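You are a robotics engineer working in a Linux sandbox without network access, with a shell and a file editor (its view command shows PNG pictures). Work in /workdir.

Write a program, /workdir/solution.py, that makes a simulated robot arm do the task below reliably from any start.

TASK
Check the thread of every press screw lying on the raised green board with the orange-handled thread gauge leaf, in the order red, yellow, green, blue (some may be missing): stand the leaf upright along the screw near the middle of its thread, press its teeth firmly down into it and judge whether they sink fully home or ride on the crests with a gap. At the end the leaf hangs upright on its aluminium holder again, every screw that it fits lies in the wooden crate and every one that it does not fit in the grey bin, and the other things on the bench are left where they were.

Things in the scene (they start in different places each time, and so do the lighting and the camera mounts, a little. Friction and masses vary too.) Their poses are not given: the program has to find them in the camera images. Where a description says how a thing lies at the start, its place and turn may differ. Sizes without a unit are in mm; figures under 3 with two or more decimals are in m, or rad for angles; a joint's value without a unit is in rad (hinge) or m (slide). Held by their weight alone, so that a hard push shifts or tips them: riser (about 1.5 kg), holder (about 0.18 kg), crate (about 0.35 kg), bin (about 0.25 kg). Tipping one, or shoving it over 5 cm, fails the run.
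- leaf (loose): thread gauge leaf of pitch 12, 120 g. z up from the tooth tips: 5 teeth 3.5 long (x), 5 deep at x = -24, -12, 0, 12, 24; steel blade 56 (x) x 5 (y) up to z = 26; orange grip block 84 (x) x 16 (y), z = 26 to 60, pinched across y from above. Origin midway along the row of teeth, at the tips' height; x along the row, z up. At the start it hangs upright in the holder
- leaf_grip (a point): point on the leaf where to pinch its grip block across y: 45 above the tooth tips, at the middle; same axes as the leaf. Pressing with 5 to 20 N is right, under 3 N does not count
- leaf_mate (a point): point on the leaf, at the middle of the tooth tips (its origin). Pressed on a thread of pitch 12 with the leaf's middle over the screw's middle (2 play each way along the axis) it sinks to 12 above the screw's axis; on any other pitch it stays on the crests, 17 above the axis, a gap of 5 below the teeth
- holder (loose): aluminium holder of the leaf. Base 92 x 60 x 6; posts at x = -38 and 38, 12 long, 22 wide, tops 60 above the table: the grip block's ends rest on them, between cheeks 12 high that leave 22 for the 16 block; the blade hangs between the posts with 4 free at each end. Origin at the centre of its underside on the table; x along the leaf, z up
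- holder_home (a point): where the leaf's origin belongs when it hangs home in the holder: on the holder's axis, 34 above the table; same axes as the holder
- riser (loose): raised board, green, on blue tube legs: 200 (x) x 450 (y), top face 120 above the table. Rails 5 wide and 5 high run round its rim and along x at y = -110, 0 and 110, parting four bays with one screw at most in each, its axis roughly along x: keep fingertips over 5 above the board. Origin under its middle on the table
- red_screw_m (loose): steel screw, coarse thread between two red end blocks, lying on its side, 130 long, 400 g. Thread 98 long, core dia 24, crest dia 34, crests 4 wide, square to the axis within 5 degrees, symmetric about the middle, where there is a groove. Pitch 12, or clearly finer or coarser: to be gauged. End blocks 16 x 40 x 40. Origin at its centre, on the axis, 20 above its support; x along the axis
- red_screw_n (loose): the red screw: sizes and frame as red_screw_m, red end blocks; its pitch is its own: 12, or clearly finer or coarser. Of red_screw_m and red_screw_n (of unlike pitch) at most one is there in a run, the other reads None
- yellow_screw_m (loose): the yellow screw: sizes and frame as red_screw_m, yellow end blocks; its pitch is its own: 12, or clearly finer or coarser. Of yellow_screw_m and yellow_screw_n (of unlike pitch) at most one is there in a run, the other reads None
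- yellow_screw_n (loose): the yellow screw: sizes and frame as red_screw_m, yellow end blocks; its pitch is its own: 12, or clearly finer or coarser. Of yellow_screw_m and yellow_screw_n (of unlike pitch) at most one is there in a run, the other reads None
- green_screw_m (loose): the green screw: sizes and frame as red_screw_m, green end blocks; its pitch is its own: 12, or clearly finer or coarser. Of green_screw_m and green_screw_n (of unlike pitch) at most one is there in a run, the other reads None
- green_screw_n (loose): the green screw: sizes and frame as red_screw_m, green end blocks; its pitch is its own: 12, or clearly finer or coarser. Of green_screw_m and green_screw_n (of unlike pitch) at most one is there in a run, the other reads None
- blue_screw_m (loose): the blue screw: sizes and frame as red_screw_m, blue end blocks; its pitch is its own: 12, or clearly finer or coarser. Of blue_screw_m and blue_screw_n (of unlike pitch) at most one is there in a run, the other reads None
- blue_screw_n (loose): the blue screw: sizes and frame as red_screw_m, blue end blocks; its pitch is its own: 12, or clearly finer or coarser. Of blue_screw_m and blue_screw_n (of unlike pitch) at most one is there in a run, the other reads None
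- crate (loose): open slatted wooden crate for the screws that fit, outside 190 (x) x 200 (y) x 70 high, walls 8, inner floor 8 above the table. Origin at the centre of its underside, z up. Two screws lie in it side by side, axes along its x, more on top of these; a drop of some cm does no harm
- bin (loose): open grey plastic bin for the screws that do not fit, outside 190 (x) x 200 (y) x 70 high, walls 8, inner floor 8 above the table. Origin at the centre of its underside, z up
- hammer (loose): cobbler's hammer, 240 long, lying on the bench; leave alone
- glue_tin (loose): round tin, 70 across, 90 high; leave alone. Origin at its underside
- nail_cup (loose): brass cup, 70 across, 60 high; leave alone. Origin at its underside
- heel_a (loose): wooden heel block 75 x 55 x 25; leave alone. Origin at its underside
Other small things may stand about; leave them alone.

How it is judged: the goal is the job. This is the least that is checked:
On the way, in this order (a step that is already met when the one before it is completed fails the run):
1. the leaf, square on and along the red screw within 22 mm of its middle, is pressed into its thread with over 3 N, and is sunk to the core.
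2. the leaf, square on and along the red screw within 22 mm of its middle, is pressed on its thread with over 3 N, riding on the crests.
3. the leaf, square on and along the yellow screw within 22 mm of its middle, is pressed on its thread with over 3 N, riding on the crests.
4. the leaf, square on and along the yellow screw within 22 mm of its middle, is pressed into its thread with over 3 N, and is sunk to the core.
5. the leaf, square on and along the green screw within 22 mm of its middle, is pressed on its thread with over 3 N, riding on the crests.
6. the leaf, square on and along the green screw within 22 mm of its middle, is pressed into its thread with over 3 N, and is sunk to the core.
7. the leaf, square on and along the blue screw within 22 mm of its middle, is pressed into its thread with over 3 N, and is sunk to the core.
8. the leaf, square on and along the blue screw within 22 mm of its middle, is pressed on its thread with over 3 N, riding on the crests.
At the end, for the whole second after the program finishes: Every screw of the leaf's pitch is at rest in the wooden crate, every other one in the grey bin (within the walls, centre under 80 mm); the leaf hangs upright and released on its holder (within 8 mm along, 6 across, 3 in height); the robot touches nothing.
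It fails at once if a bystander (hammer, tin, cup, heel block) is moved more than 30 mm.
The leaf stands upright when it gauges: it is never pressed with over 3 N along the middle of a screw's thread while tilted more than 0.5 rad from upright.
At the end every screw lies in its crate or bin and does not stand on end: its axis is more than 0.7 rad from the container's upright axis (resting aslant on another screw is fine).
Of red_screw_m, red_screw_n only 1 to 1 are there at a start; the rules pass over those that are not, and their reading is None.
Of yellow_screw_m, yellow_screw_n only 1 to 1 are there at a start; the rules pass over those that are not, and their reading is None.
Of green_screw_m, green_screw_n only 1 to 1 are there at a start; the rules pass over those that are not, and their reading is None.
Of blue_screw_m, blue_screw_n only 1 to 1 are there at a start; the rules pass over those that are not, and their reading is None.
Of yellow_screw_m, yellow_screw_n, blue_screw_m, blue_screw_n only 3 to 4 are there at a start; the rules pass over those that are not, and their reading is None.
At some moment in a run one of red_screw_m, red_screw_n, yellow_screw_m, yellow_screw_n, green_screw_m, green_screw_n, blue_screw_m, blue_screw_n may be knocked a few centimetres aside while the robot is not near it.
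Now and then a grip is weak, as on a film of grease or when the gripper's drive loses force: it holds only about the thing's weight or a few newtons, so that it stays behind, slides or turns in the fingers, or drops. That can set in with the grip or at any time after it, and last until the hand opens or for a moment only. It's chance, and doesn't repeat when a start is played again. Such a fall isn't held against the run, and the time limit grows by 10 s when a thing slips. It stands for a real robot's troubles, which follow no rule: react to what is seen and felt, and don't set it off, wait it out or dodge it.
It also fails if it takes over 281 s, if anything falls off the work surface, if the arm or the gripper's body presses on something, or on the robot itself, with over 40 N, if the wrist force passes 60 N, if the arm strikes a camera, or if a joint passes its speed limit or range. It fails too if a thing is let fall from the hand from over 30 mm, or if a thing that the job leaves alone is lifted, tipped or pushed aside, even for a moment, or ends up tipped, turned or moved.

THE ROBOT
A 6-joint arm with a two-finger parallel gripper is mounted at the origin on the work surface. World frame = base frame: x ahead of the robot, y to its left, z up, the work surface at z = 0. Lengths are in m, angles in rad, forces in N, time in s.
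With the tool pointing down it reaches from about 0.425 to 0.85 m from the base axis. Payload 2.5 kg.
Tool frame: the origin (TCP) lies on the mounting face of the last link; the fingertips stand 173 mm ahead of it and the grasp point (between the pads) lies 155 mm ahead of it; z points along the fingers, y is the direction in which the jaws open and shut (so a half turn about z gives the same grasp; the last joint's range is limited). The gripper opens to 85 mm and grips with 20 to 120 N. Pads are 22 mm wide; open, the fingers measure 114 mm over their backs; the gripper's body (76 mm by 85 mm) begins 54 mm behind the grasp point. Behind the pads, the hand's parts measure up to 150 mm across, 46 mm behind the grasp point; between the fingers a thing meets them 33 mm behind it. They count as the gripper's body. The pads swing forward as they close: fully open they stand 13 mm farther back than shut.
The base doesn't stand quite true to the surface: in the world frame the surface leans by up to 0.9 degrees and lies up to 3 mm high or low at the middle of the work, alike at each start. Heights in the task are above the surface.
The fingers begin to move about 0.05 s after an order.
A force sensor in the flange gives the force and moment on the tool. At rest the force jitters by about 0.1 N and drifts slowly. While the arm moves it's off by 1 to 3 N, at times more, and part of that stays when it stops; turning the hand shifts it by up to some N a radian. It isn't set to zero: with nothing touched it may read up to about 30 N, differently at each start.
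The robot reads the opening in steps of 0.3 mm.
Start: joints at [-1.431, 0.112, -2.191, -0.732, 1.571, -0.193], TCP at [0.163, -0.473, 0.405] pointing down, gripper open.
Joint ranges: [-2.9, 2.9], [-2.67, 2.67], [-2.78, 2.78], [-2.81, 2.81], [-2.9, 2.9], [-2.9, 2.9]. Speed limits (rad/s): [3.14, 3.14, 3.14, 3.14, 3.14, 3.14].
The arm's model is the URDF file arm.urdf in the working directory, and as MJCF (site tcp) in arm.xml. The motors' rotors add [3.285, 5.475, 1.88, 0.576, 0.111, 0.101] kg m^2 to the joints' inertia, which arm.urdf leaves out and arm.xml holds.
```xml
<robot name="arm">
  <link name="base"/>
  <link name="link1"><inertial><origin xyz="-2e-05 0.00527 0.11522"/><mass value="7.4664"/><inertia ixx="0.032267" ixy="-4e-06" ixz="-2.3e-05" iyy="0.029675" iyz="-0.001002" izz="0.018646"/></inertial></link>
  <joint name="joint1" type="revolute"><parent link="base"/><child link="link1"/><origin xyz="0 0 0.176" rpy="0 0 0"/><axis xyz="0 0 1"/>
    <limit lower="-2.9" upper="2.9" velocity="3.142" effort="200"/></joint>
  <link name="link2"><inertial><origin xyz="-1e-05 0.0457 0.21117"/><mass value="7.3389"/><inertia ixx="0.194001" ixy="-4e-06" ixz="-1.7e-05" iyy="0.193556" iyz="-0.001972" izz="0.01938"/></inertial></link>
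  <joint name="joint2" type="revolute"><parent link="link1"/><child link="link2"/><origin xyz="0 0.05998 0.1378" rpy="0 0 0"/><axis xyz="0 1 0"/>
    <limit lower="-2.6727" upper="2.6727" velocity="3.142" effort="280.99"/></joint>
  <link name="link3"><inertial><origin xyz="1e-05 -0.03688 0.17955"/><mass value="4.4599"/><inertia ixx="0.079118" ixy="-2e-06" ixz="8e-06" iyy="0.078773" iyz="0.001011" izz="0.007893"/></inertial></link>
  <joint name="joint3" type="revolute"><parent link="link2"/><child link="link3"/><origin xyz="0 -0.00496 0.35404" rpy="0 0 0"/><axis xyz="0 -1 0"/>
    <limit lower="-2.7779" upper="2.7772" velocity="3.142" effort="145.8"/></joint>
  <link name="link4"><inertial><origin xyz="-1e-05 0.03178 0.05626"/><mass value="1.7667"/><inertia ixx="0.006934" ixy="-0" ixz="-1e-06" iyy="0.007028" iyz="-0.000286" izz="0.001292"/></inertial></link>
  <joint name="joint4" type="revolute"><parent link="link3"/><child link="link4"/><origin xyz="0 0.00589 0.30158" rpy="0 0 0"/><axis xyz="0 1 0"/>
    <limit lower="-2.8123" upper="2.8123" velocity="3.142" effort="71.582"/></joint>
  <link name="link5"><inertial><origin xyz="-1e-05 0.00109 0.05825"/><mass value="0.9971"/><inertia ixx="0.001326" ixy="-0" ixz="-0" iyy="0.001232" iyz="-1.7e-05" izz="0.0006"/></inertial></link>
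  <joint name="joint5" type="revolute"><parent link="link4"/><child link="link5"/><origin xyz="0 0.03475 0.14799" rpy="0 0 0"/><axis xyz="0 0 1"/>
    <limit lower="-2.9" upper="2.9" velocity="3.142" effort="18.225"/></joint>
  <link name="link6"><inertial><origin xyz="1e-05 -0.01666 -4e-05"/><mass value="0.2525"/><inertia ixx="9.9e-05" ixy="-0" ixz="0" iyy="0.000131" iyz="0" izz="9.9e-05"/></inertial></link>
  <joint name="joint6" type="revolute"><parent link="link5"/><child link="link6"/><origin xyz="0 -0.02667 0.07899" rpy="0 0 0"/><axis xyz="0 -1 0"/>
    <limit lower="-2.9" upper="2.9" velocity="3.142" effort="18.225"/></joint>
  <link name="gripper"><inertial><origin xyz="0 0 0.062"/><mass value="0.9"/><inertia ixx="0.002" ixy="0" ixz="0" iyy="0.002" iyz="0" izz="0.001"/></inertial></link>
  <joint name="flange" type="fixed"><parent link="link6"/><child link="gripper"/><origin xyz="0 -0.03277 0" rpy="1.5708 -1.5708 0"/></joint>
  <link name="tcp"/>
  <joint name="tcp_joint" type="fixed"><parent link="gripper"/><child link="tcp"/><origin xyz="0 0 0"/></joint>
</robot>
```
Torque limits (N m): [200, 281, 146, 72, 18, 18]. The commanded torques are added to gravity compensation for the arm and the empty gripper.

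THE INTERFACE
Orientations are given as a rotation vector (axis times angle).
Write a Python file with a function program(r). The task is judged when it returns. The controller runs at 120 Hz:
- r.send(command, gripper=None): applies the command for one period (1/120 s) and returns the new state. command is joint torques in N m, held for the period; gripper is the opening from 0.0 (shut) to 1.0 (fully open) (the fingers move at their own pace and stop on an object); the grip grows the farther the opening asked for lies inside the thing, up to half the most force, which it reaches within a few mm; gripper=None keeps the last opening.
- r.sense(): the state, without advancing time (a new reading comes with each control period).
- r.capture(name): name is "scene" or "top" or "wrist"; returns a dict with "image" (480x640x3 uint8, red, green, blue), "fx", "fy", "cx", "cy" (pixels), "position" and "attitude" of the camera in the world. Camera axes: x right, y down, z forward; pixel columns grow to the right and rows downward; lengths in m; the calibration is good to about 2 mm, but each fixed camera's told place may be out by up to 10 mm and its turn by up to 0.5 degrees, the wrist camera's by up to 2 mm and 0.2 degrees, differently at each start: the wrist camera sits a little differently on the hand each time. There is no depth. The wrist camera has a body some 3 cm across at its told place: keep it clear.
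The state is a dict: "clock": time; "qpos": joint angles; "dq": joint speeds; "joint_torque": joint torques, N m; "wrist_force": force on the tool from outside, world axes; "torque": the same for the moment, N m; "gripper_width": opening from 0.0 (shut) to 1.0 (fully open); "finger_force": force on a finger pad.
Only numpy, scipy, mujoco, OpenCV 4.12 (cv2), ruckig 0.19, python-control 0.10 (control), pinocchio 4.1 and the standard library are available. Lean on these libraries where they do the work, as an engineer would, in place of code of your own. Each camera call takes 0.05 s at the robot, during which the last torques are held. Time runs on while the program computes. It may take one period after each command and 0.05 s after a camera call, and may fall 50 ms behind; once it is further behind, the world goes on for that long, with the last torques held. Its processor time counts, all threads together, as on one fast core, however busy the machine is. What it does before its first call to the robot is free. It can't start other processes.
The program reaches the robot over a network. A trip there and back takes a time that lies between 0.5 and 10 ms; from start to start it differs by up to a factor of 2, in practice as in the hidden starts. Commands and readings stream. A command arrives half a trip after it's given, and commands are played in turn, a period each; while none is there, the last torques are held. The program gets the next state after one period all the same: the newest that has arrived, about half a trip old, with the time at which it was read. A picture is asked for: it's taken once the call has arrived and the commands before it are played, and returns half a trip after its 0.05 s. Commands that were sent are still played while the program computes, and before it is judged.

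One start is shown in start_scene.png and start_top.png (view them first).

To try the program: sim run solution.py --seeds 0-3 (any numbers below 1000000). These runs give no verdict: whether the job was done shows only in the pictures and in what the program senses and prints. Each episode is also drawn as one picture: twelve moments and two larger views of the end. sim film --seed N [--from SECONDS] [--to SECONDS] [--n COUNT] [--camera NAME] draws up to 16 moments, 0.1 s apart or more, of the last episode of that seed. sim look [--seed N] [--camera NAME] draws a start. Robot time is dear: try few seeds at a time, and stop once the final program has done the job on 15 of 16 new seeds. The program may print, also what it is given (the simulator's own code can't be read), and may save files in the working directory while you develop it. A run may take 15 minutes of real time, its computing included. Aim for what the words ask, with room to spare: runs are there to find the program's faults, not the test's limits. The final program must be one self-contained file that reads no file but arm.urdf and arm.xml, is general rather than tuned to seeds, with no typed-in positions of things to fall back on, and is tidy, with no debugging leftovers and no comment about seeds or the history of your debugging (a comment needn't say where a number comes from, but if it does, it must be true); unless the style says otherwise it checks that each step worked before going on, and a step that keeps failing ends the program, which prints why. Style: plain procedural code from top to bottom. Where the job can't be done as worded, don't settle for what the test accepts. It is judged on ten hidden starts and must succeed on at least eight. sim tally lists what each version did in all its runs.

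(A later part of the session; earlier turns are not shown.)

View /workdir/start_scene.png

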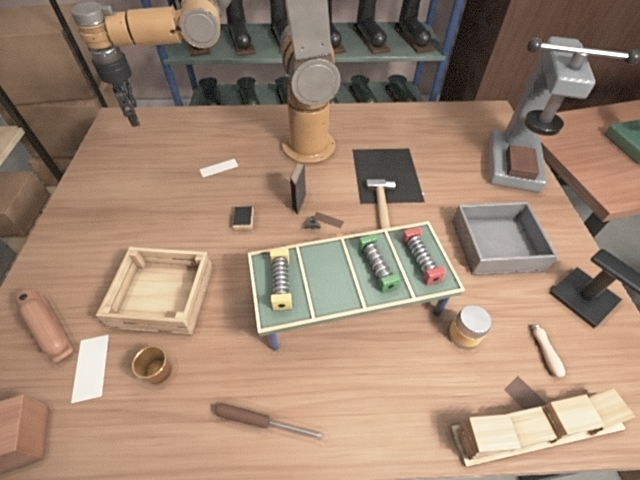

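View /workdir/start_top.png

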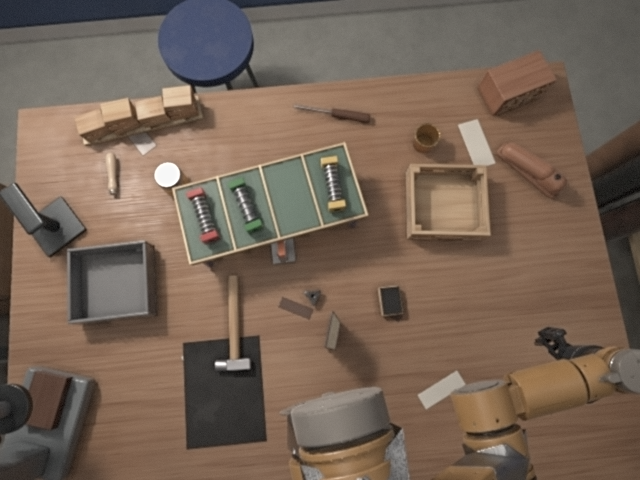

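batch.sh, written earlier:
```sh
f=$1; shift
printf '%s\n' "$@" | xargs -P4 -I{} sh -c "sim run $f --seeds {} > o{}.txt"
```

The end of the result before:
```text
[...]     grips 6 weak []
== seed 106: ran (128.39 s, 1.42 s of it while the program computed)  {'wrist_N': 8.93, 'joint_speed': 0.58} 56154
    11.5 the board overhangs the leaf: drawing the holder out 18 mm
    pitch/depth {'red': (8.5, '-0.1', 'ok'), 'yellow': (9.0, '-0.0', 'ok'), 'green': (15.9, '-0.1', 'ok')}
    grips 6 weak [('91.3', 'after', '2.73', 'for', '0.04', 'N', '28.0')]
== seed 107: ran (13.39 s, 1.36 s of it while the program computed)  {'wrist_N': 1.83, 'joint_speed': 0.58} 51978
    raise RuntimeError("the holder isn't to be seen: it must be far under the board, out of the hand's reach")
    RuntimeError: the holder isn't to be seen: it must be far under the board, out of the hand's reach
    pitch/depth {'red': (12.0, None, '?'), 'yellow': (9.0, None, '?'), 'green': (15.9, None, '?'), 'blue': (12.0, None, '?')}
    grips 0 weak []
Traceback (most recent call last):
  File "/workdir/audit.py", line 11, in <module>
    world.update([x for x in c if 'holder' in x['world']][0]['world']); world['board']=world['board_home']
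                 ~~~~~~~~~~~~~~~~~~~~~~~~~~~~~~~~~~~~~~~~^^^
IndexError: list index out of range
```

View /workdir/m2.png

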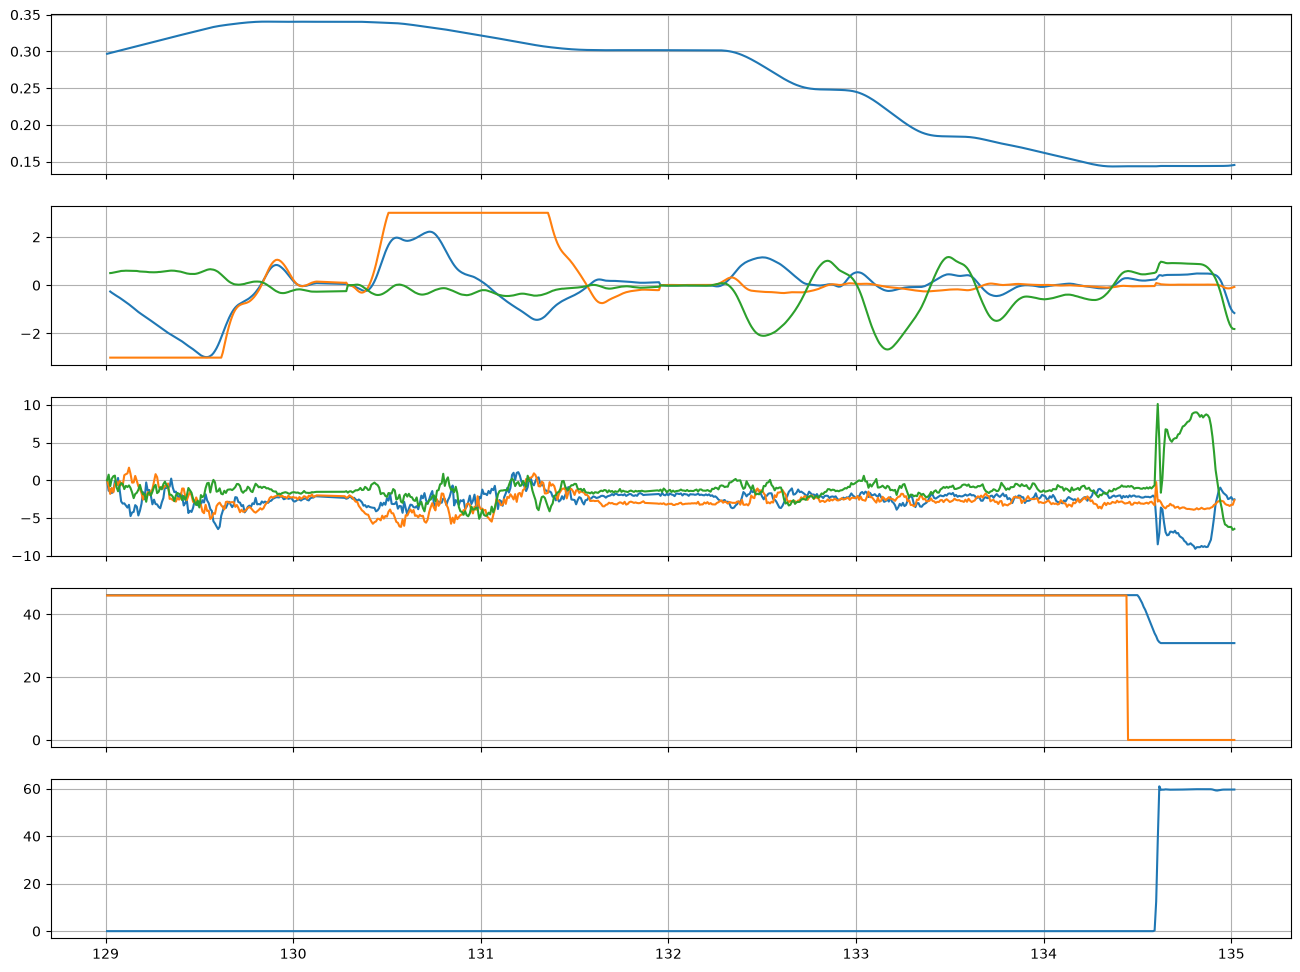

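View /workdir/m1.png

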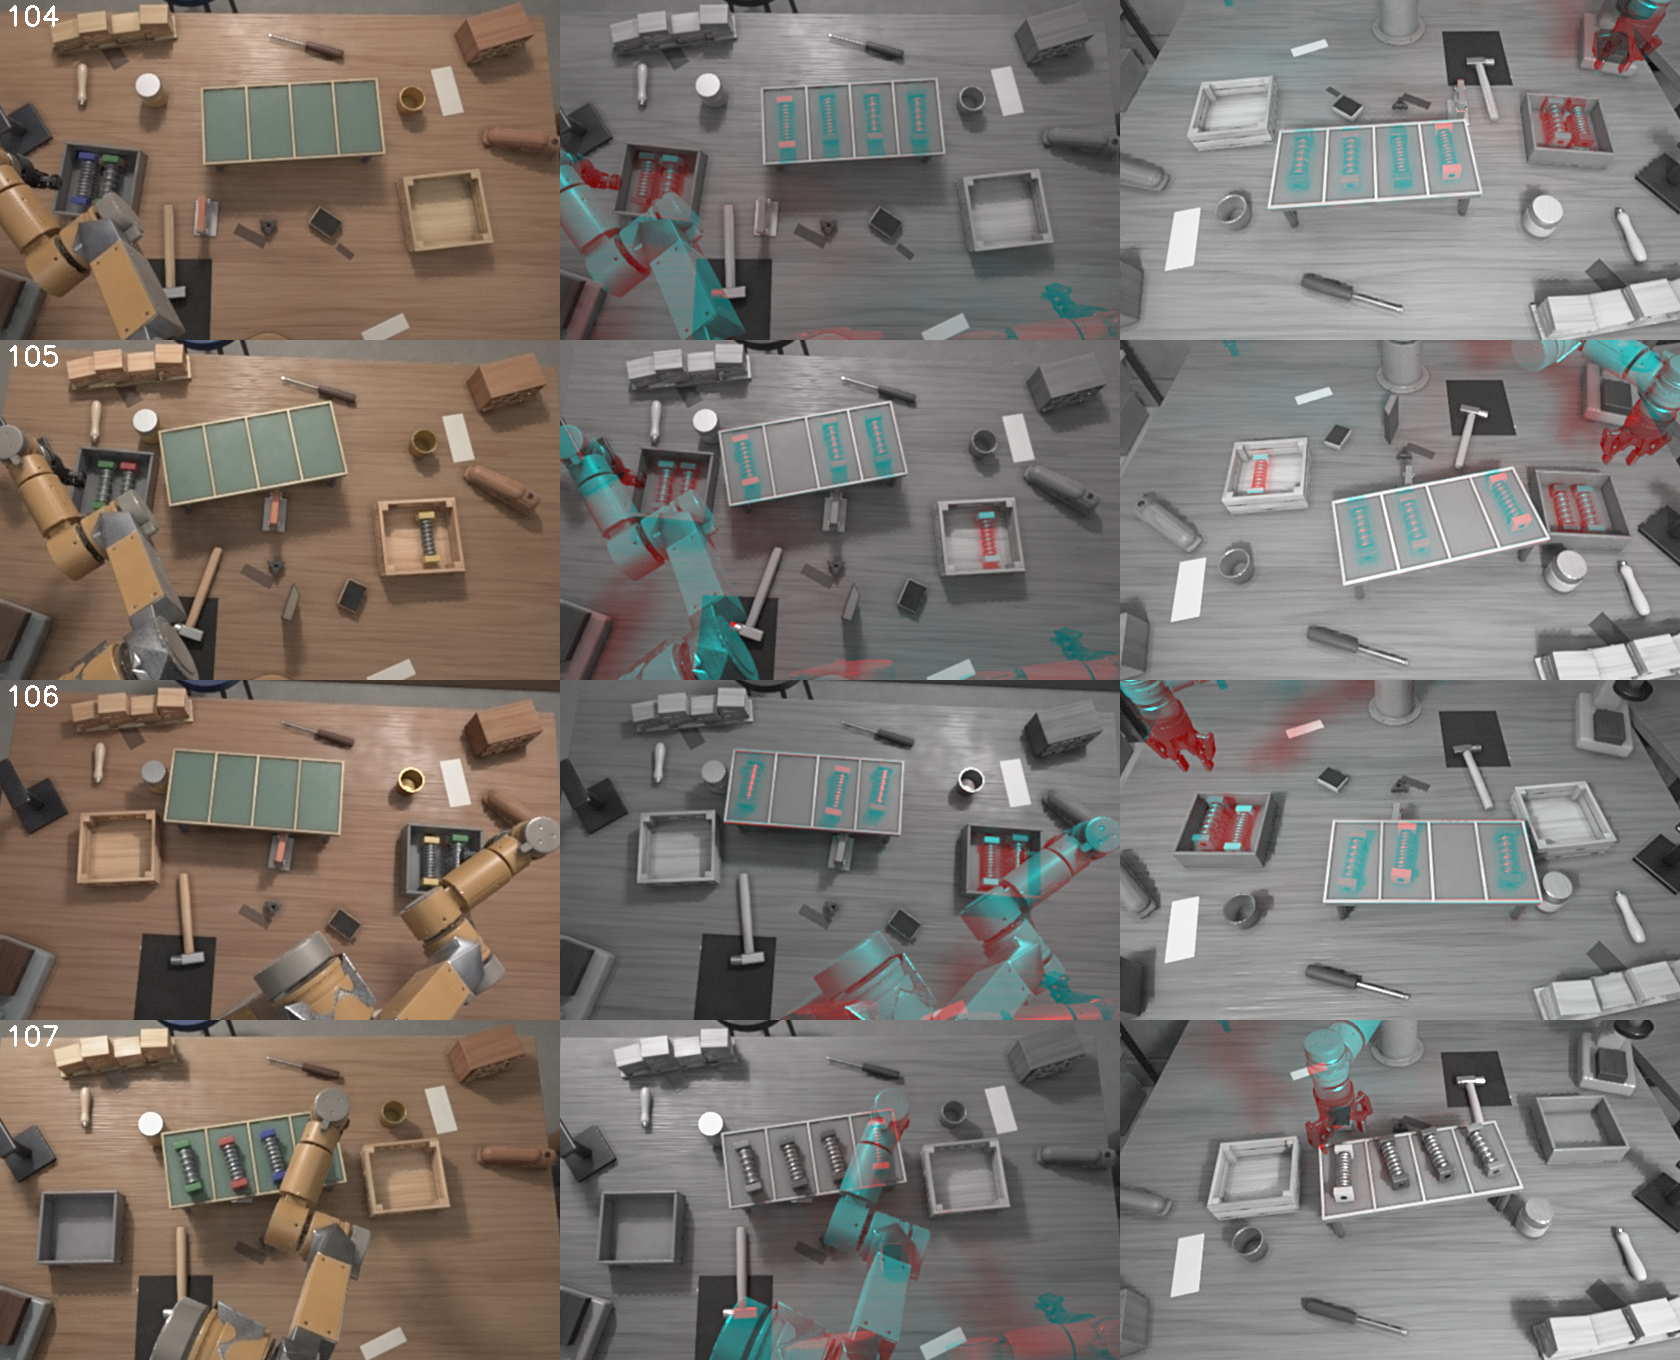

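```bash
cd /workdir && ls && wc -l part1.py part2.py harness.py && cat part1.py
```

```bash
cd /workdir && cat part2.py
```

```bash
cd /workdir && cat harness.py batch.sh audit.py t11.py t16.py dbg.py; cat o103.txt o102.txt o107.txt
```

```text
arm.urdf
arm.xml
audit.py
base.py
batch.sh
d
dbg.py
dev.py
harness.py
looks
m1.png
m2.png
m3.png
o10.txt
o100.txt
o101.txt
o102.txt
o103.txt
o104.txt
o105.txt
o106.txt
o107.txt
o11.txt
o4.txt
o44.txt
o52.txt
o6.txt
o_10_19_20.txt
o_26_6_44.txt
o_30_52_55.txt
p1.py
part1.py
part2.py
pics
plot.py
probe0.py
probe1.py
show.py
start_scene.png
start_top.png
surv.py
t1.py
t10.py
t11.py
t12.py
t13.py
t14.py
t15.py
t16.py
t2.py
t3.py
t4.py
t5.py
t6.py
t7.py
t8.py
t9.py
vis.py
vis0.py
  582 part1.py
  634 part2.py
   29 harness.py
 1245 total
"""Gauge the press screws with the thread gauge leaf and sort them into crate and bin.

Poses are 4x4 matrices, lengths are in metres. The "hand" frame has its origin at the
grasp point, z up the fingers towards the wrist, y along the jaws and x towards the camera.
"""
import itertools

import cv2
import mujoco
import numpy as np
import ruckig
from numpy.linalg import inv, norm
from scipy.optimize import least_squares
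from scipy.spatial.transform import Rotation

# ---------------------------------------------------------------- the robot
DT = 1 / 120
GRASP_AHEAD = 0.155
FULL_OPENING = 0.085
COULOMB = np.array([2.7, 5.5, 2.3, 1.6, 0.34, 0.35])    # joint friction, identified from test moves
VISCOUS = np.array([2.8, 4.2, 1.7, 1.1, 0.18, 0.18])
KP, KD, KI = 450.0, 34.0, 2200.0                         # per unit of inertia
TORQUE_LIMIT = np.array([200, 281, 146, 72, 18, 18]) * 0.9
JOINT_MARGIN = 0.05
TRAVEL_HEIGHT = 0.25          # of the grasp point: whatever is carried clears the screws on the board
FINGERS_ROW = 298             # the fingers fill the wrist picture below this row

# ---------------------------------------------------------------- the things; a box is (centre, size)
BOARD_TOP, SCREW_AXIS, LEAF_HOME = 0.120, 0.020, 0.034
BOARD = ((0, 0, 0.1135), (0.200, 0.450, 0.023))
LEGS = [((x, y, 0.051), (0.025, 0.025, 0.102)) for x in (-0.08, 0.08) for y in (-0.2, 0.2)]    # as seen in the pictures
GRIP_BLOCK = ((0, 0, 0.043), (0.084, 0.016, 0.034))
HOLDER_BASE = ((0, 0, 0.003), (0.092, 0.060, 0.006))
HOLDER_POSTS = [((x, 0, 0.039), (0.014, 0.030, 0.068)) for x in (-0.038, 0.038)]
END_BLOCKS = [((x, 0, 0), (0.015, 0.039, 0.039)) for x in (-0.057, 0.057)]    # less their bevels
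CONTAINER = ((0, 0, 0.035), (0.205, 0.215, 0.070))
THREAD = ((0, 0, 0), (0.094, 0.030, 0.028))
RAILS = ([((0, y, 0.1225), (0.190, 0.005, 0.005)) for y in (-0.2225, -0.11, 0, 0.11, 0.2225)]
         + [((x, 0, 0.1225), (0.005, 0.440, 0.005)) for x in (-0.0975, 0.0975)])
# The nearly shut hand: pads, inner links, outer links, knuckles, body, camera.
HAND_BOXES = [((0, 0, 0.001), (0.027, 0.054, 0.038)), ((0, 0, 0.038), (0.039, 0.058, 0.035)),
              ((0, 0, 0.035), (0.027, 0.088, 0.020)), ((0, 0, 0.072), (0.028, 0.132, 0.054)),
              ((0, 0, 0.090), (0.076, 0.085, 0.072)), ((0.073, -0.018, 0.126), (0.034, 0.034, 0.034))]
MAP_HALF, MAP_CELL = (0.3, 0.34), 0.002
LEAF_MASS, SCREW_MASS = 0.12, 0.4

# Colours as weights on (red, green, blue); each is large on the thing that it is named for.
COLOURS = {"red": (1, -1, 0), "yellow": (0, 1, -1), "green": (-0.5, 1, -0.5), "blue": (-0.5, -0.5, 1)}
BRIGHT, GREY, BOARD_GREEN = (0.4, 0.4, 0.2), (-1, 0, 1), (-1, 1, 0)
ORANGE, PALE_WOOD = (1, -2, 1), (-1, 2, -1)

MODEL = mujoco.MjModel.from_xml_path("arm.xml")
MODEL.opt.gravity[:] = 0      # the robot compensates gravity itself
DATA = mujoco.MjData(MODEL)
cv2.setNumThreads(1)

arm = {}                      # the robot, its last state and the controller's memory
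world = {}                    # what has been measured so far


# ================================================================ geometry
def pose(x=0.0, y=0.0, z=0.0, yaw=0.0, pitch=0.0, roll=0.0):
    T = np.eye(4)
    T[:3, :3] = Rotation.from_euler("ZYX", [yaw, pitch, roll]).as_matrix()
    T[:3, 3] = x, y, z
    return T


def from_vector(v):
    """Pose from a shift followed by a rotation vector."""
    T = np.eye(4)
    T[:3, :3] = cv2.Rodrigues(np.array(v[3:6], float))[0]
    T[:3, 3] = v[:3]
    return T


def to_vector(T):
    return np.r_[T[:3, 3], Rotation.from_matrix(T[:3, :3]).as_rotvec()]


def apply(T, points):
    return np.asarray(points) @ T[:3, :3].T + T[:3, 3]


def heading(T):
    return np.arctan2(T[1, 0], T[0, 0])


def box_points(box, steps=(-0.5, 0.5)):
    return np.array(box[0]) + np.array(list(itertools.product(steps, repeat=3))) * box[1]


def level(T, height):
    """T set square to the bench at a height above it, with its place and heading kept."""
    local = inv(world["bench"]) @ T
    return world["bench"] @ pose(local[0, 3], local[1, 3], height, heading(local))


def height_of(T):
    return (inv(world["bench"]) @ T)[2, 3]


def raised(T, height):
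    return pose(*height * world["bench"][:3, 2]) @ T


def facing_out(T):
    """T or its half turn, whichever has x pointing away from the robot's base."""
    return T if T[:2, 0] @ T[:2, 3] >= 0 else T @ pose(yaw=np.pi)


# ================================================================ arm control
def hand_pose(q):
    DATA.qpos[:] = q
    mujoco.mj_kinematics(MODEL, DATA)
    T = np.eye(4)
    T[:3, :3] = DATA.site_xmat[0].reshape(3, 3) * (1, -1, -1)
    T[:3, 3] = DATA.site_xpos[0] - GRASP_AHEAD * T[:3, 2]
    return T


def pose_and_jacobian(q):
    T = hand_pose(q)
    mujoco.mj_comPos(MODEL, DATA)
    J = np.zeros((6, 6))
    mujoco.mj_jac(MODEL, DATA, J[:3], J[3:], T[:3, 3].copy(), MODEL.site_bodyid[0])
    return T, J


def solve_joints(T, q, rounds):
    """Newton steps from q towards the hand pose T; also returns the error before the last step."""
    for _ in range(rounds):
        now, J = pose_and_jacobian(q)
        error = np.r_[T[:3, 3] - now[:3, 3], cv2.Rodrigues(T[:3, :3] @ now[:3, :3].T)[0].ravel()]
        change = np.linalg.solve(J.T @ J + 1e-7 * np.eye(6), J.T @ error)
        q = q + change / max(1.0, np.abs(change).max() / 0.3)
        if norm(error) < 1e-5:
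            break
    return q, norm(error)


def joints_for(T):
    """Elbow-up joint angles for the hand pose T, or None if it is out of reach."""
    bearing = np.arctan2(T[1, 3], T[0, 3]) - 0.2
    q, error = solve_joints(T, np.array([bearing, 0.4, -1.9, -0.73, np.pi / 2, bearing - heading(T)]), 40)
    inside = np.all(np.abs(q) < MODEL.jnt_range[:, 1] - JOINT_MARGIN)
    return q if error < 1e-4 and inside and q[2] < -0.25 else None


def hand():
    return hand_pose(arm["state"]["qpos"])


def opening():
    return arm["state"]["gripper_width"] * FULL_OPENING


def send(torque):
    """One control period; the weight of what is carried is added to the torques."""
    J = pose_and_jacobian(arm["state"]["qpos"])[1]
    torque = np.clip(torque + J[2] * arm["load"] * 9.81, -TORQUE_LIMIT, TORQUE_LIMIT)
    arm["state"] = arm["robot"].send(torque, arm["jaws"] / FULL_OPENING)
    arm["force"] = arm["force"] + 0.3 * (arm["state"]["wrist_force"] - arm["force"])


def rest():
    """Leave the arm standing on its joint friction, so that nothing moves while the program computes."""
    send(np.zeros(6))
    arm["target"] = None


def target_joints():
    """The joint target; after a rest it starts afresh from where the arm stands."""
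    if arm["target"] is None:
        send(np.zeros(6))
        arm.update(target=arm["state"]["qpos"].copy(), speed=np.zeros(6), integral=np.zeros(6))
    return arm["target"]


def servo(q_next, integrate=True):
    """One period of computed-torque control towards q_next."""
    q_target = target_joints()
    q, dq = arm["state"]["qpos"], arm["state"]["dq"]
    speed = (q_next - q_target) / DT
    error = q_target - arm["speed"] * DT - q         # the reading is about a period old
    if integrate:
        arm["integral"] += error * DT
    DATA.qpos[:], DATA.qvel[:] = q, speed
    DATA.qacc[:] = (np.clip((speed - arm["speed"]) / DT, -10, 10)
                    + KP * error + KD * (arm["speed"] - dq) + KI * arm["integral"])
    mujoco.mj_inverse(MODEL, DATA)
    torque = DATA.qfrc_inverse + 0.85 * COULOMB * np.tanh(speed / 0.004) + VISCOUS * speed
    arm.update(target=q_next, speed=speed)
    send(torque)


def hold(seconds, integrate=True):
    """Stand still; returns the mean wrist force over the last half of the time."""
    forces = []
    for _ in range(round(seconds / DT)):
        servo(target_joints(), integrate)
        forces.append(arm["state"]["wrist_force"])
    return np.mean(forces[len(forces) // 2:], axis=0)


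def progress(speed, acceleration):
    """Jerk-limited samples from 0 to 1, one for each control period."""
    goal, trajectory = ruckig.InputParameter(1), ruckig.Trajectory(1)
    goal.target_position = [1.0]
    goal.max_velocity, goal.max_acceleration, goal.max_jerk = [speed], [acceleration], [8 * acceleration]
    ruckig.Ruckig(1).calculate(goal, trajectory)
    for t in np.arange(DT, trajectory.duration + DT, DT):
        yield trajectory.at_time(min(t, trajectory.duration))[0][0]


def move_line(T, speed=0.25, limit=15.0, zero=None):
    """Move the hand straight to T. Returns False if the force changed by over `limit` and stopped it."""
    if joints_for(T) is None:
        raise RuntimeError(f"the hand can't reach {T[:3, 3].round(3)}")
    start = hand_pose(target_joints())
    zero = arm["force"] if zero is None else zero
    way = to_vector(inv(start) @ T)
    length = max(norm(way[:3]), 0.2 * norm(way[3:]), 1e-4)
    for share in progress(speed / length, min(1.0, 8 * speed) / length):
        servo(solve_joints(start @ from_vector(share * way), arm["target"], 2)[0])
        if norm(arm["force"] - zero) > limit:
            return False
    return True


def move_clear(T, speed=0.25, limit=15.0):
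    """A straight move on which nothing should be touched."""
    if not move_line(T, speed, limit):
        raise RuntimeError(f"the hand met something unexpected at {hand()[:3, 3].round(3)}")


def rise(height=TRAVEL_HEIGHT):
    now = hand_pose(target_joints())
    if height_of(now) < height - 0.002:
        move_clear(raised(now, height - height_of(now)))


def travel(T):
    """Swing through free space to T, which is about at travel height or above."""
    goal = joints_for(T)
    if goal is None:
        raise RuntimeError(f"the hand can't reach {T[:3, 3].round(3)}")
    rise(min(TRAVEL_HEIGHT, height_of(T)))
    start = target_joints()
    length = max(np.abs((goal - start) * (1, 1, 1, 0.8, 0.6, 0.55)).max(), 1e-3)
    for share in progress(1.0 / length, (1.8 if arm["load"] else 2.8) / length):
        servo(start + share * (goal - start))


def go_above(T):
    travel(raised(T, TRAVEL_HEIGHT - height_of(T)))


def set_jaws(width):
    """Order an opening and wait until the fingers have stopped."""
    arm["jaws"] = width
    hold(0.15)
    for _ in range(25):
        before = opening()
        hold(0.1)
        if abs(opening() - before) < 0.0004:
            break


def touch_down(T, force, speed=0.01):
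    """Creep towards T until the hand bears on something with `force`, at rest. False if it reached T instead."""
    zero = hold(0.25)
    for _ in range(6):
        if move_line(T, speed, force, zero):
            return False
        if norm(hold(0.2, integrate=False) - zero) > 0.75 * force:
            return True
        speed = 0.004
    return False


# ================================================================ pictures
def take_picture(name):
    hold(0.2)
    rest()
    view = make_view(name, arm["robot"].capture(name))
    return dict(view, hand=hand())


def make_view(name, shot):
    rgb = cv2.GaussianBlur(shot["image"].astype(np.float32), (0, 0), 0.6)
    clear = np.ones(rgb.shape[:2], np.uint8)
    if name == "wrist":
        clear[FINGERS_ROW:] = 0
    return {"name": name, "rgb": rgb, "log": np.log(rgb + 10), "clear": clear,
            "K": np.array([[shot["fx"], 0, shot["cx"]], [0, shot["fy"], shot["cy"]], [0, 0, 1]]),
            "told": from_vector(np.r_[shot["position"], shot["attitude"]])}


def camera_pose(view):
    return view["told"] @ world["mount_error"] if view["name"] == "wrist" else view["told"]


def project(view, points):
    p = apply(inv(camera_pose(view)), points) @ view["K"].T
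    return p[..., :2] / np.maximum(p[..., 2:], 1e-3)


def without(view, T, *boxes):
    """The view with the pixels struck out that boxes at pose T cover."""
    clear = view["clear"].copy()
    for box in boxes:
        pixels = project(view, apply(T, box_points(box))).clip(-1e4, 1e4).round().astype(np.int32)
        cv2.fillConvexPoly(clear, cv2.convexHull(pixels), 0)
    return dict(view, clear=cv2.erode(clear, np.ones((3, 3), np.uint8)))


def shade(view, colour):
    """How much each pixel has of a colour, whatever the brightness of the light."""
    return view["log"] @ np.float32(colour)


def against_bench(view, colour):
    """The same, counted from the picture's median, which is the bench top."""
    value = shade(view, colour)
    return value - np.median(value[view["clear"] > 0])


def plan_view(view, picture, T, half_size, cell):
    """A picture of the view resampled on the plane z = 0 of T and indexed [x, y]; 0 where it isn't seen."""
    nx, ny = (round(h / cell) for h in half_size)
    grid = np.array([[0, cell, -cell * nx], [cell, 0, -cell * ny], [0, 0, 0], [0, 0, 1]])
    H = view["K"] @ (inv(camera_pose(view)) @ T @ grid)[:3]
    return cv2.warpPerspective(np.float32(picture * view["clear"]), H, (2 * ny + 1, 2 * nx + 1),
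                               flags=cv2.WARP_INVERSE_MAP | cv2.INTER_LINEAR)


def stencil(rectangles, yaw, cell):
    """Kernel that sums the means over rectangles (weight, x, y, length, width), turned by yaw."""
    reach = max(np.hypot(abs(x) + a / 2, abs(y) + b / 2) for _, x, y, a, b in rectangles)
    n = int(reach / cell) + 1
    gx, gy = np.mgrid[-n:n + 1, -n:n + 1].astype(np.float32) * cell
    u, v = gx * np.cos(yaw) + gy * np.sin(yaw), gy * np.cos(yaw) - gx * np.sin(yaw)
    return np.float32(sum(weight * cell ** 2 / (a * b) * np.clip((a / 2 - abs(u - x)) / cell + 0.5, 0, 1)
                          * np.clip((b / 2 - abs(v - y)) / cell + 0.5, 0, 1) for weight, x, y, a, b in rectangles))


def patch(length, width, border, x=0.0):
    """Rectangles for: the mean over a patch less the mean over a border round it."""
    inner, outer = length * width, (length + 2 * border) * (width + 2 * border)
    return [(outer / (outer - inner), x, 0, length, width),
            (-outer / (outer - inner), x, 0, length + 2 * border, width + 2 * border)]


def best_match(layers, yaws, cell, combine=sum):
    """Best score and planar pose over all places and yaws, for layers (plan view, rectangles)."""
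    best = (-np.inf, 0, 0, 0)
    for yaw in yaws:
        score = combine([cv2.filter2D(plan, -1, stencil(rectangles, yaw, cell), borderType=cv2.BORDER_CONSTANT)
                         for plan, rectangles in layers])
        i, j = np.unravel_index(score.argmax(), score.shape)
        best = max(best, (score[i, j], (i - score.shape[0] // 2) * cell, (j - score.shape[1] // 2) * cell, yaw))
    return best[0], pose(best[1], best[2], 0, best[3])


def outline(view, T, box, top_only):
    """Points on the silhouette of a box, in the box's frame, and their outward directions in the picture."""
    corners = box_points(box)
    pixels = project(view, apply(T, corners))
    hull = cv2.convexHull(pixels.astype(np.float32), returnPoints=False).ravel()
    points, normals = [np.zeros((0, 3))], [np.zeros((0, 2))]
    for a, b in zip(hull, np.roll(hull, -1)):
        along = pixels[b] - pixels[a]
        count = min(int(norm(along) / 3), 50)
        if count == 0 or (top_only and min(corners[a, 2], corners[b, 2]) < corners[:, 2].max()):
            continue
        normal = np.array([along[1], -along[0]]) / norm(along)
        points.append(np.linspace(corners[a], corners[b], count + 2)[1:-1])
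        normals.append(np.tile(normal * np.sign(normal @ (pixels[a] - pixels.mean(0))), (count, 1)))
    return np.vstack(points), np.vstack(normals)


def find_edges(view, T, box, colour, top_only, radius):
    """Where the colour falls off, within `radius` pixels of a box's outline; also how many points were in sight."""
    points, normals = outline(view, T, box, top_only)
    if len(points) == 0:
        return points, normals, normals, 0
    pixels = project(view, apply(T, points))
    steps = np.arange(-radius - 1, radius + 1.1, 0.5)
    lines = np.float32(pixels[:, None] + steps[:, None] * normals[:, None])
    near = abs(steps) <= 2
    in_sight = cv2.remap(view["clear"], lines, None, cv2.INTER_NEAREST) > 0
    value = cv2.remap(view["rgb"], lines, None, cv2.INTER_LINEAR) @ np.float32(colour)
    fall = (value[:, :-4] - value[:, 4:]) * (in_sight[:, :-4] & in_sight[:, 4:])
    steps = steps[2:-2]
    k = (fall * (1 - 0.3 * (steps / radius) ** 2)).argmax(1).clip(1, len(steps) - 2)
    before, peak, after = (fall[np.arange(len(k)), k + d] for d in (-1, 0, 1))
    seen = in_sight[:, near].all(1)
    good = seen & (peak > 6) & (peak >= before) & (peak >= after)
    offset = steps[k] + 0.25 * (before - after) / np.minimum(before - 2 * peak + after, -1e-6)
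    return points[good], normals[good], (pixels + offset[:, None] * normals)[good], seen.sum()


def fit_pose(T, parts, slack, radii, mount_slack=(0,) * 6):
    """Refine T so that the outlines of parts (view, box, colour, top_only) fall on edges in the pictures.

    `slack` is how far each of the six coordinates may be out (0: fixed); with `mount_slack` the
    wrist camera's place on the hand is refined too. Returns the pose and the share of edges found.
    """
    slack = np.r_[slack, mount_slack]
    free = slack > 0
    start, mount = T, world["mount_error"]

    def poses(u):
        change = np.zeros(12)
        change[free] = u * slack[free]
        world["mount_error"] = mount @ from_vector(change[6:])
        return start @ from_vector(change[:6])

    def misses(u):
        T = poses(u)
        return np.concatenate([((project(view, apply(T, points)) - pixels) * normals).sum(1)
                               for view, points, normals, pixels in measured])

    def robust(u):
        miss = misses(u)
        return np.r_[miss / np.sqrt(1 + (2 * miss / radius) ** 2), 3 * u]

    u = np.zeros(free.sum())
    for radius in radii:
        edges = [find_edges(view, T, *part, radius) for view, *part in parts]
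        measured = [(group[0][0][0], *(np.vstack([e[k] for _, e in group]) for k in range(3)))
                    for group in (list(g) for _, g in itertools.groupby(zip(parts, edges), lambda p: id(p[0][0])))]
        u = least_squares(robust, u, max_nfev=6, xtol=1e-3, ftol=1e-3).x
        T = poses(u)
    return T, (abs(misses(u)) < 1.5).sum() / max(sum(e[3] for e in edges), 20)


# ================================================================ finding things
def planar(shift, turn):
    return (shift, shift, 0, 0, 0, turn)


def rail_parts(views):
    return [(view, rail, (1, 0, 0), True) for view in views for rail in RAILS]


def search_area(height):
    """Centre and half size of the bench that the arm can reach ahead of it."""
    return world["bench"] @ pose(0.55, 0, height), (0.4, 0.72)


def spot_board(top):
    centre, half = search_area(BOARD_TOP)
    plan = plan_view(top, np.clip(against_bench(top, BOARD_GREEN) / 0.15 - 1, 0, 1), centre, half, 0.006)
    score, place = best_match([(plan, patch(0.2, 0.45, 0.025))], np.arange(-1.55, 1.56, 0.05), 0.006)
    board = match_rails(top, level(centre @ place, 0), 0.002, 0.06)
    board, share = fit_pose(board, rail_parts([top]), (0.02, 0.02, 0.01, 0, 0, 0.1), (4, 3, 2))
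    if score < 0.3 or share < 0.5:
        raise RuntimeError("the green board isn't to be seen")
    return board


def match_rails(view, board, cell, turn):
    """The board's pose, near a rough one, at which its light rails best match a picture."""
    rectangles = [(sign, 0, y + out, 0.18, 0.005) for y in (-0.11, 0, 0.11) for sign, out in ((1, 0), (-0.5, -0.006), (-0.5, 0.006))]
    for side in (-1, 1):
        for sign, inset in ((1, 0), (-1, 0.006)):
            rectangles += [(2 * sign, side * (0.0975 - inset), 0, 0.005, 0.43), (sign, 0, side * (0.2225 - inset), 0.18, 0.005)]
    centre = board @ pose(z=0.125)
    plan = plan_view(view, against_bench(view, (1, 0, 0)), centre, (0.14, 0.265), cell)
    return board @ best_match([(plan, rectangles)], np.linspace(-turn, turn, 9), cell)[1]


def container_layers(views, name, centre, half, cell):
    """Layers for a crate or bin: its colour against the bench, and its light rim."""
    colour, contrast = (GREY, 0.3) if name == "bin" else (PALE_WOOD, 0.06)
    rim = [(0.8 * sign, side * (0.091 + out), 0, 0.008, 0.17) for side in (-1, 1) for sign, out in ((1, 0), (-1, 0.009))]
    rim += [(0.8 * sign, 0, side * (0.096 + out), 0.16, 0.008) for side in (-1, 1) for sign, out in ((1, 0), (-1, 0.009))]
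    tint, light = 0, 0
    for view in views:
        bright = shade(view, BRIGHT)
        bright = np.clip(bright - cv2.blur(bright, (25, 25)), -0.25, 0.25)
        tint += plan_view(view, np.clip(against_bench(view, colour) / contrast, -0.3, 1), centre, half, cell)
        light += plan_view(view, bright, centre, half, cell)
    return [(tint / len(views), patch(0.19, 0.2, 0.025)), (light / len(views), rim)]


def spot_containers(top):
    """Rough poses of the bin and the crate."""
    centre, half = search_area(0.07)
    top = without(top, world["board"], BOARD)
    found = {}
    for name in ("bin", "crate"):
        layers = container_layers([top], name, centre, half, 0.005)
        score, place = best_match(layers, np.arange(-0.78, 0.79, 0.06), 0.005)
        if score < 0.5:
            raise RuntimeError(f"the {name} isn't to be seen")
        found[name] = level(centre @ place, 0)
        top = without(top, found[name], CONTAINER)
    return found


def leaf_mask(view):
    """0 to 1: how surely a pixel shows the leaf's orange block, in shade or in light that burns it out."""
    red, green, blue = (view["rgb"][..., k] for k in range(3))
    shaded = (shade(view, COLOURS["red"]) - 0.33) / 0.06
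    lit = (red - green - 55) / 10
    return np.clip(np.maximum(shaded, lit), 0, 1) * (shade(view, COLOURS["yellow"]) > 0.13)


def metal_mask(view):
    """0 to 1: how surely a pixel shows something grey and light."""
    grey = np.clip(shade(view, GREY) / 0.08 + 2.8, 0, 1) * (shade(view, GREY) < 0.1) * (shade(view, BOARD_GREEN) < 0.02)
    return grey * np.clip(against_bench(view, (0, 0, 1)) / 0.1 + 2.7, 0, 1)


def spot_holder(views):
    """Rough pose of the holder with the leaf in it, of which the board may hide much."""
    centre, half, cell = level(world["board"] @ pose(-0.15), 0), (0.2, 0.36), 0.003
    metal, bare, orange = 0, 0, 0
    for view in views:
        view = without(without(view, world["board"], BOARD), world["bin"], CONTAINER)
        is_metal, is_leaf = metal_mask(view), leaf_mask(view)
        metal += plan_view(view, is_metal, centre @ pose(z=0.006), half, cell)
        bare += plan_view(view, (1 - is_metal) * (1 - is_leaf), centre @ pose(z=0.006), half, cell)
        orange += plan_view(view, is_leaf, centre @ pose(z=0.088), half, cell)
    layers = [(metal, patch(0.092, 0.06, 0.015)), (bare, [(-0.6, 0, 0, 0.092, 0.06)]), (orange, patch(0.084, 0.02, 0.012))]
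    place = best_match(layers, np.arange(-1.0, 1.01, 0.07), cell)[1]
    return centre @ place


def clutter_map(views):
    """Map round the board of the cells that some view can see and none sees as bare bench top."""
    seen, bare = 0, 0
    for view in views:
        view = without(without(view, world["board"], BOARD, *LEGS), world["holder"], HOLDER_BASE)
        brightness, paleness = shade(view, BRIGHT), against_bench(view, PALE_WOOD)
        stands_out = brightness - cv2.medianBlur(np.uint8(brightness * 40), 51) / 40 > 0.18
        like_bench = (abs(against_bench(view, GREY)) < 0.16) & (abs(paleness) < 0.06) & ~(stands_out & (paleness > 0.015))
        seen = np.maximum(seen, plan_view(view, 1, world["board"], MAP_HALF, MAP_CELL))
        bare = np.maximum(bare, plan_view(view, like_bench, world["board"], MAP_HALF, MAP_CELL))
    return cv2.morphologyEx(np.uint8((seen > 0.99) & (bare < 0.01)), cv2.MORPH_OPEN, np.ones((3, 3), np.uint8))


def fit_holder(views, holder, leaf=None):
    """The holder's pose from its base plate, and the share of its edges found."""
    parts = []
    for view in views:
        view = without(without(view, world["board"], BOARD), holder, *HOLDER_POSTS)
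        view = view if leaf is None else without(view, leaf, GRIP_BLOCK)
        parts.append((view, HOLDER_BASE, GREY, False))
    return fit_pose(holder, parts, planar(0.01, 0.15), (10, 5, 3))


def fit_hanging_leaf(views, leaf):
    parts = [(without(view, world["board"], BOARD), GRIP_BLOCK, COLOURS["red"], True) for view in views]
    return fit_pose(leaf, parts, planar(0.006, 0.1), (10, 5, 3))


def colour_mask(view, name):
    """0 to 1: how surely a pixel has the colour of a screw's end blocks."""
    r, g, b = (view["log"][..., k] for k in range(3))
    margin = {"red": np.minimum(r - g - 0.36, 0.13 - (g - b)), "yellow": np.minimum(g - b - 0.255, 0.15 - abs(r - g - 0.08)),
              "green": np.minimum(g - r - 0.14, g - b - 0.19), "blue": np.minimum(b - r - 0.18, b - g - 0.18)}[name]
    return np.clip(margin / 0.06 + 0.5, 0, 1)


def spot_screw(view, name, centre, half, cell, yaws):
    """Score (0 to 1) and rough pose of a screw whose axis lies on the plane z = 0 of `centre`."""
    plan = plan_view(view, colour_mask(view, name), centre @ pose(z=0.012), half, cell)
    layers = [(plan, [(1.3, x, 0, 0.018, 0.04), (-0.8, x, 0, 0.03, 0.052)]) for x in (-0.057, 0.057)]
    score, place = best_match(layers, yaws, cell, lambda scores: np.minimum(*scores) + 0.2 * sum(scores))
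    return score, centre @ place


def fit_screw(views, name, screw, slack, radii=(12, 6, 3)):
    parts = []
    for view in views:
        view = without(view, screw, THREAD)
        parts += [(view, block, COLOURS[name], True) for block in END_BLOCKS]
    return fit_pose(screw, parts, slack, radii)
```

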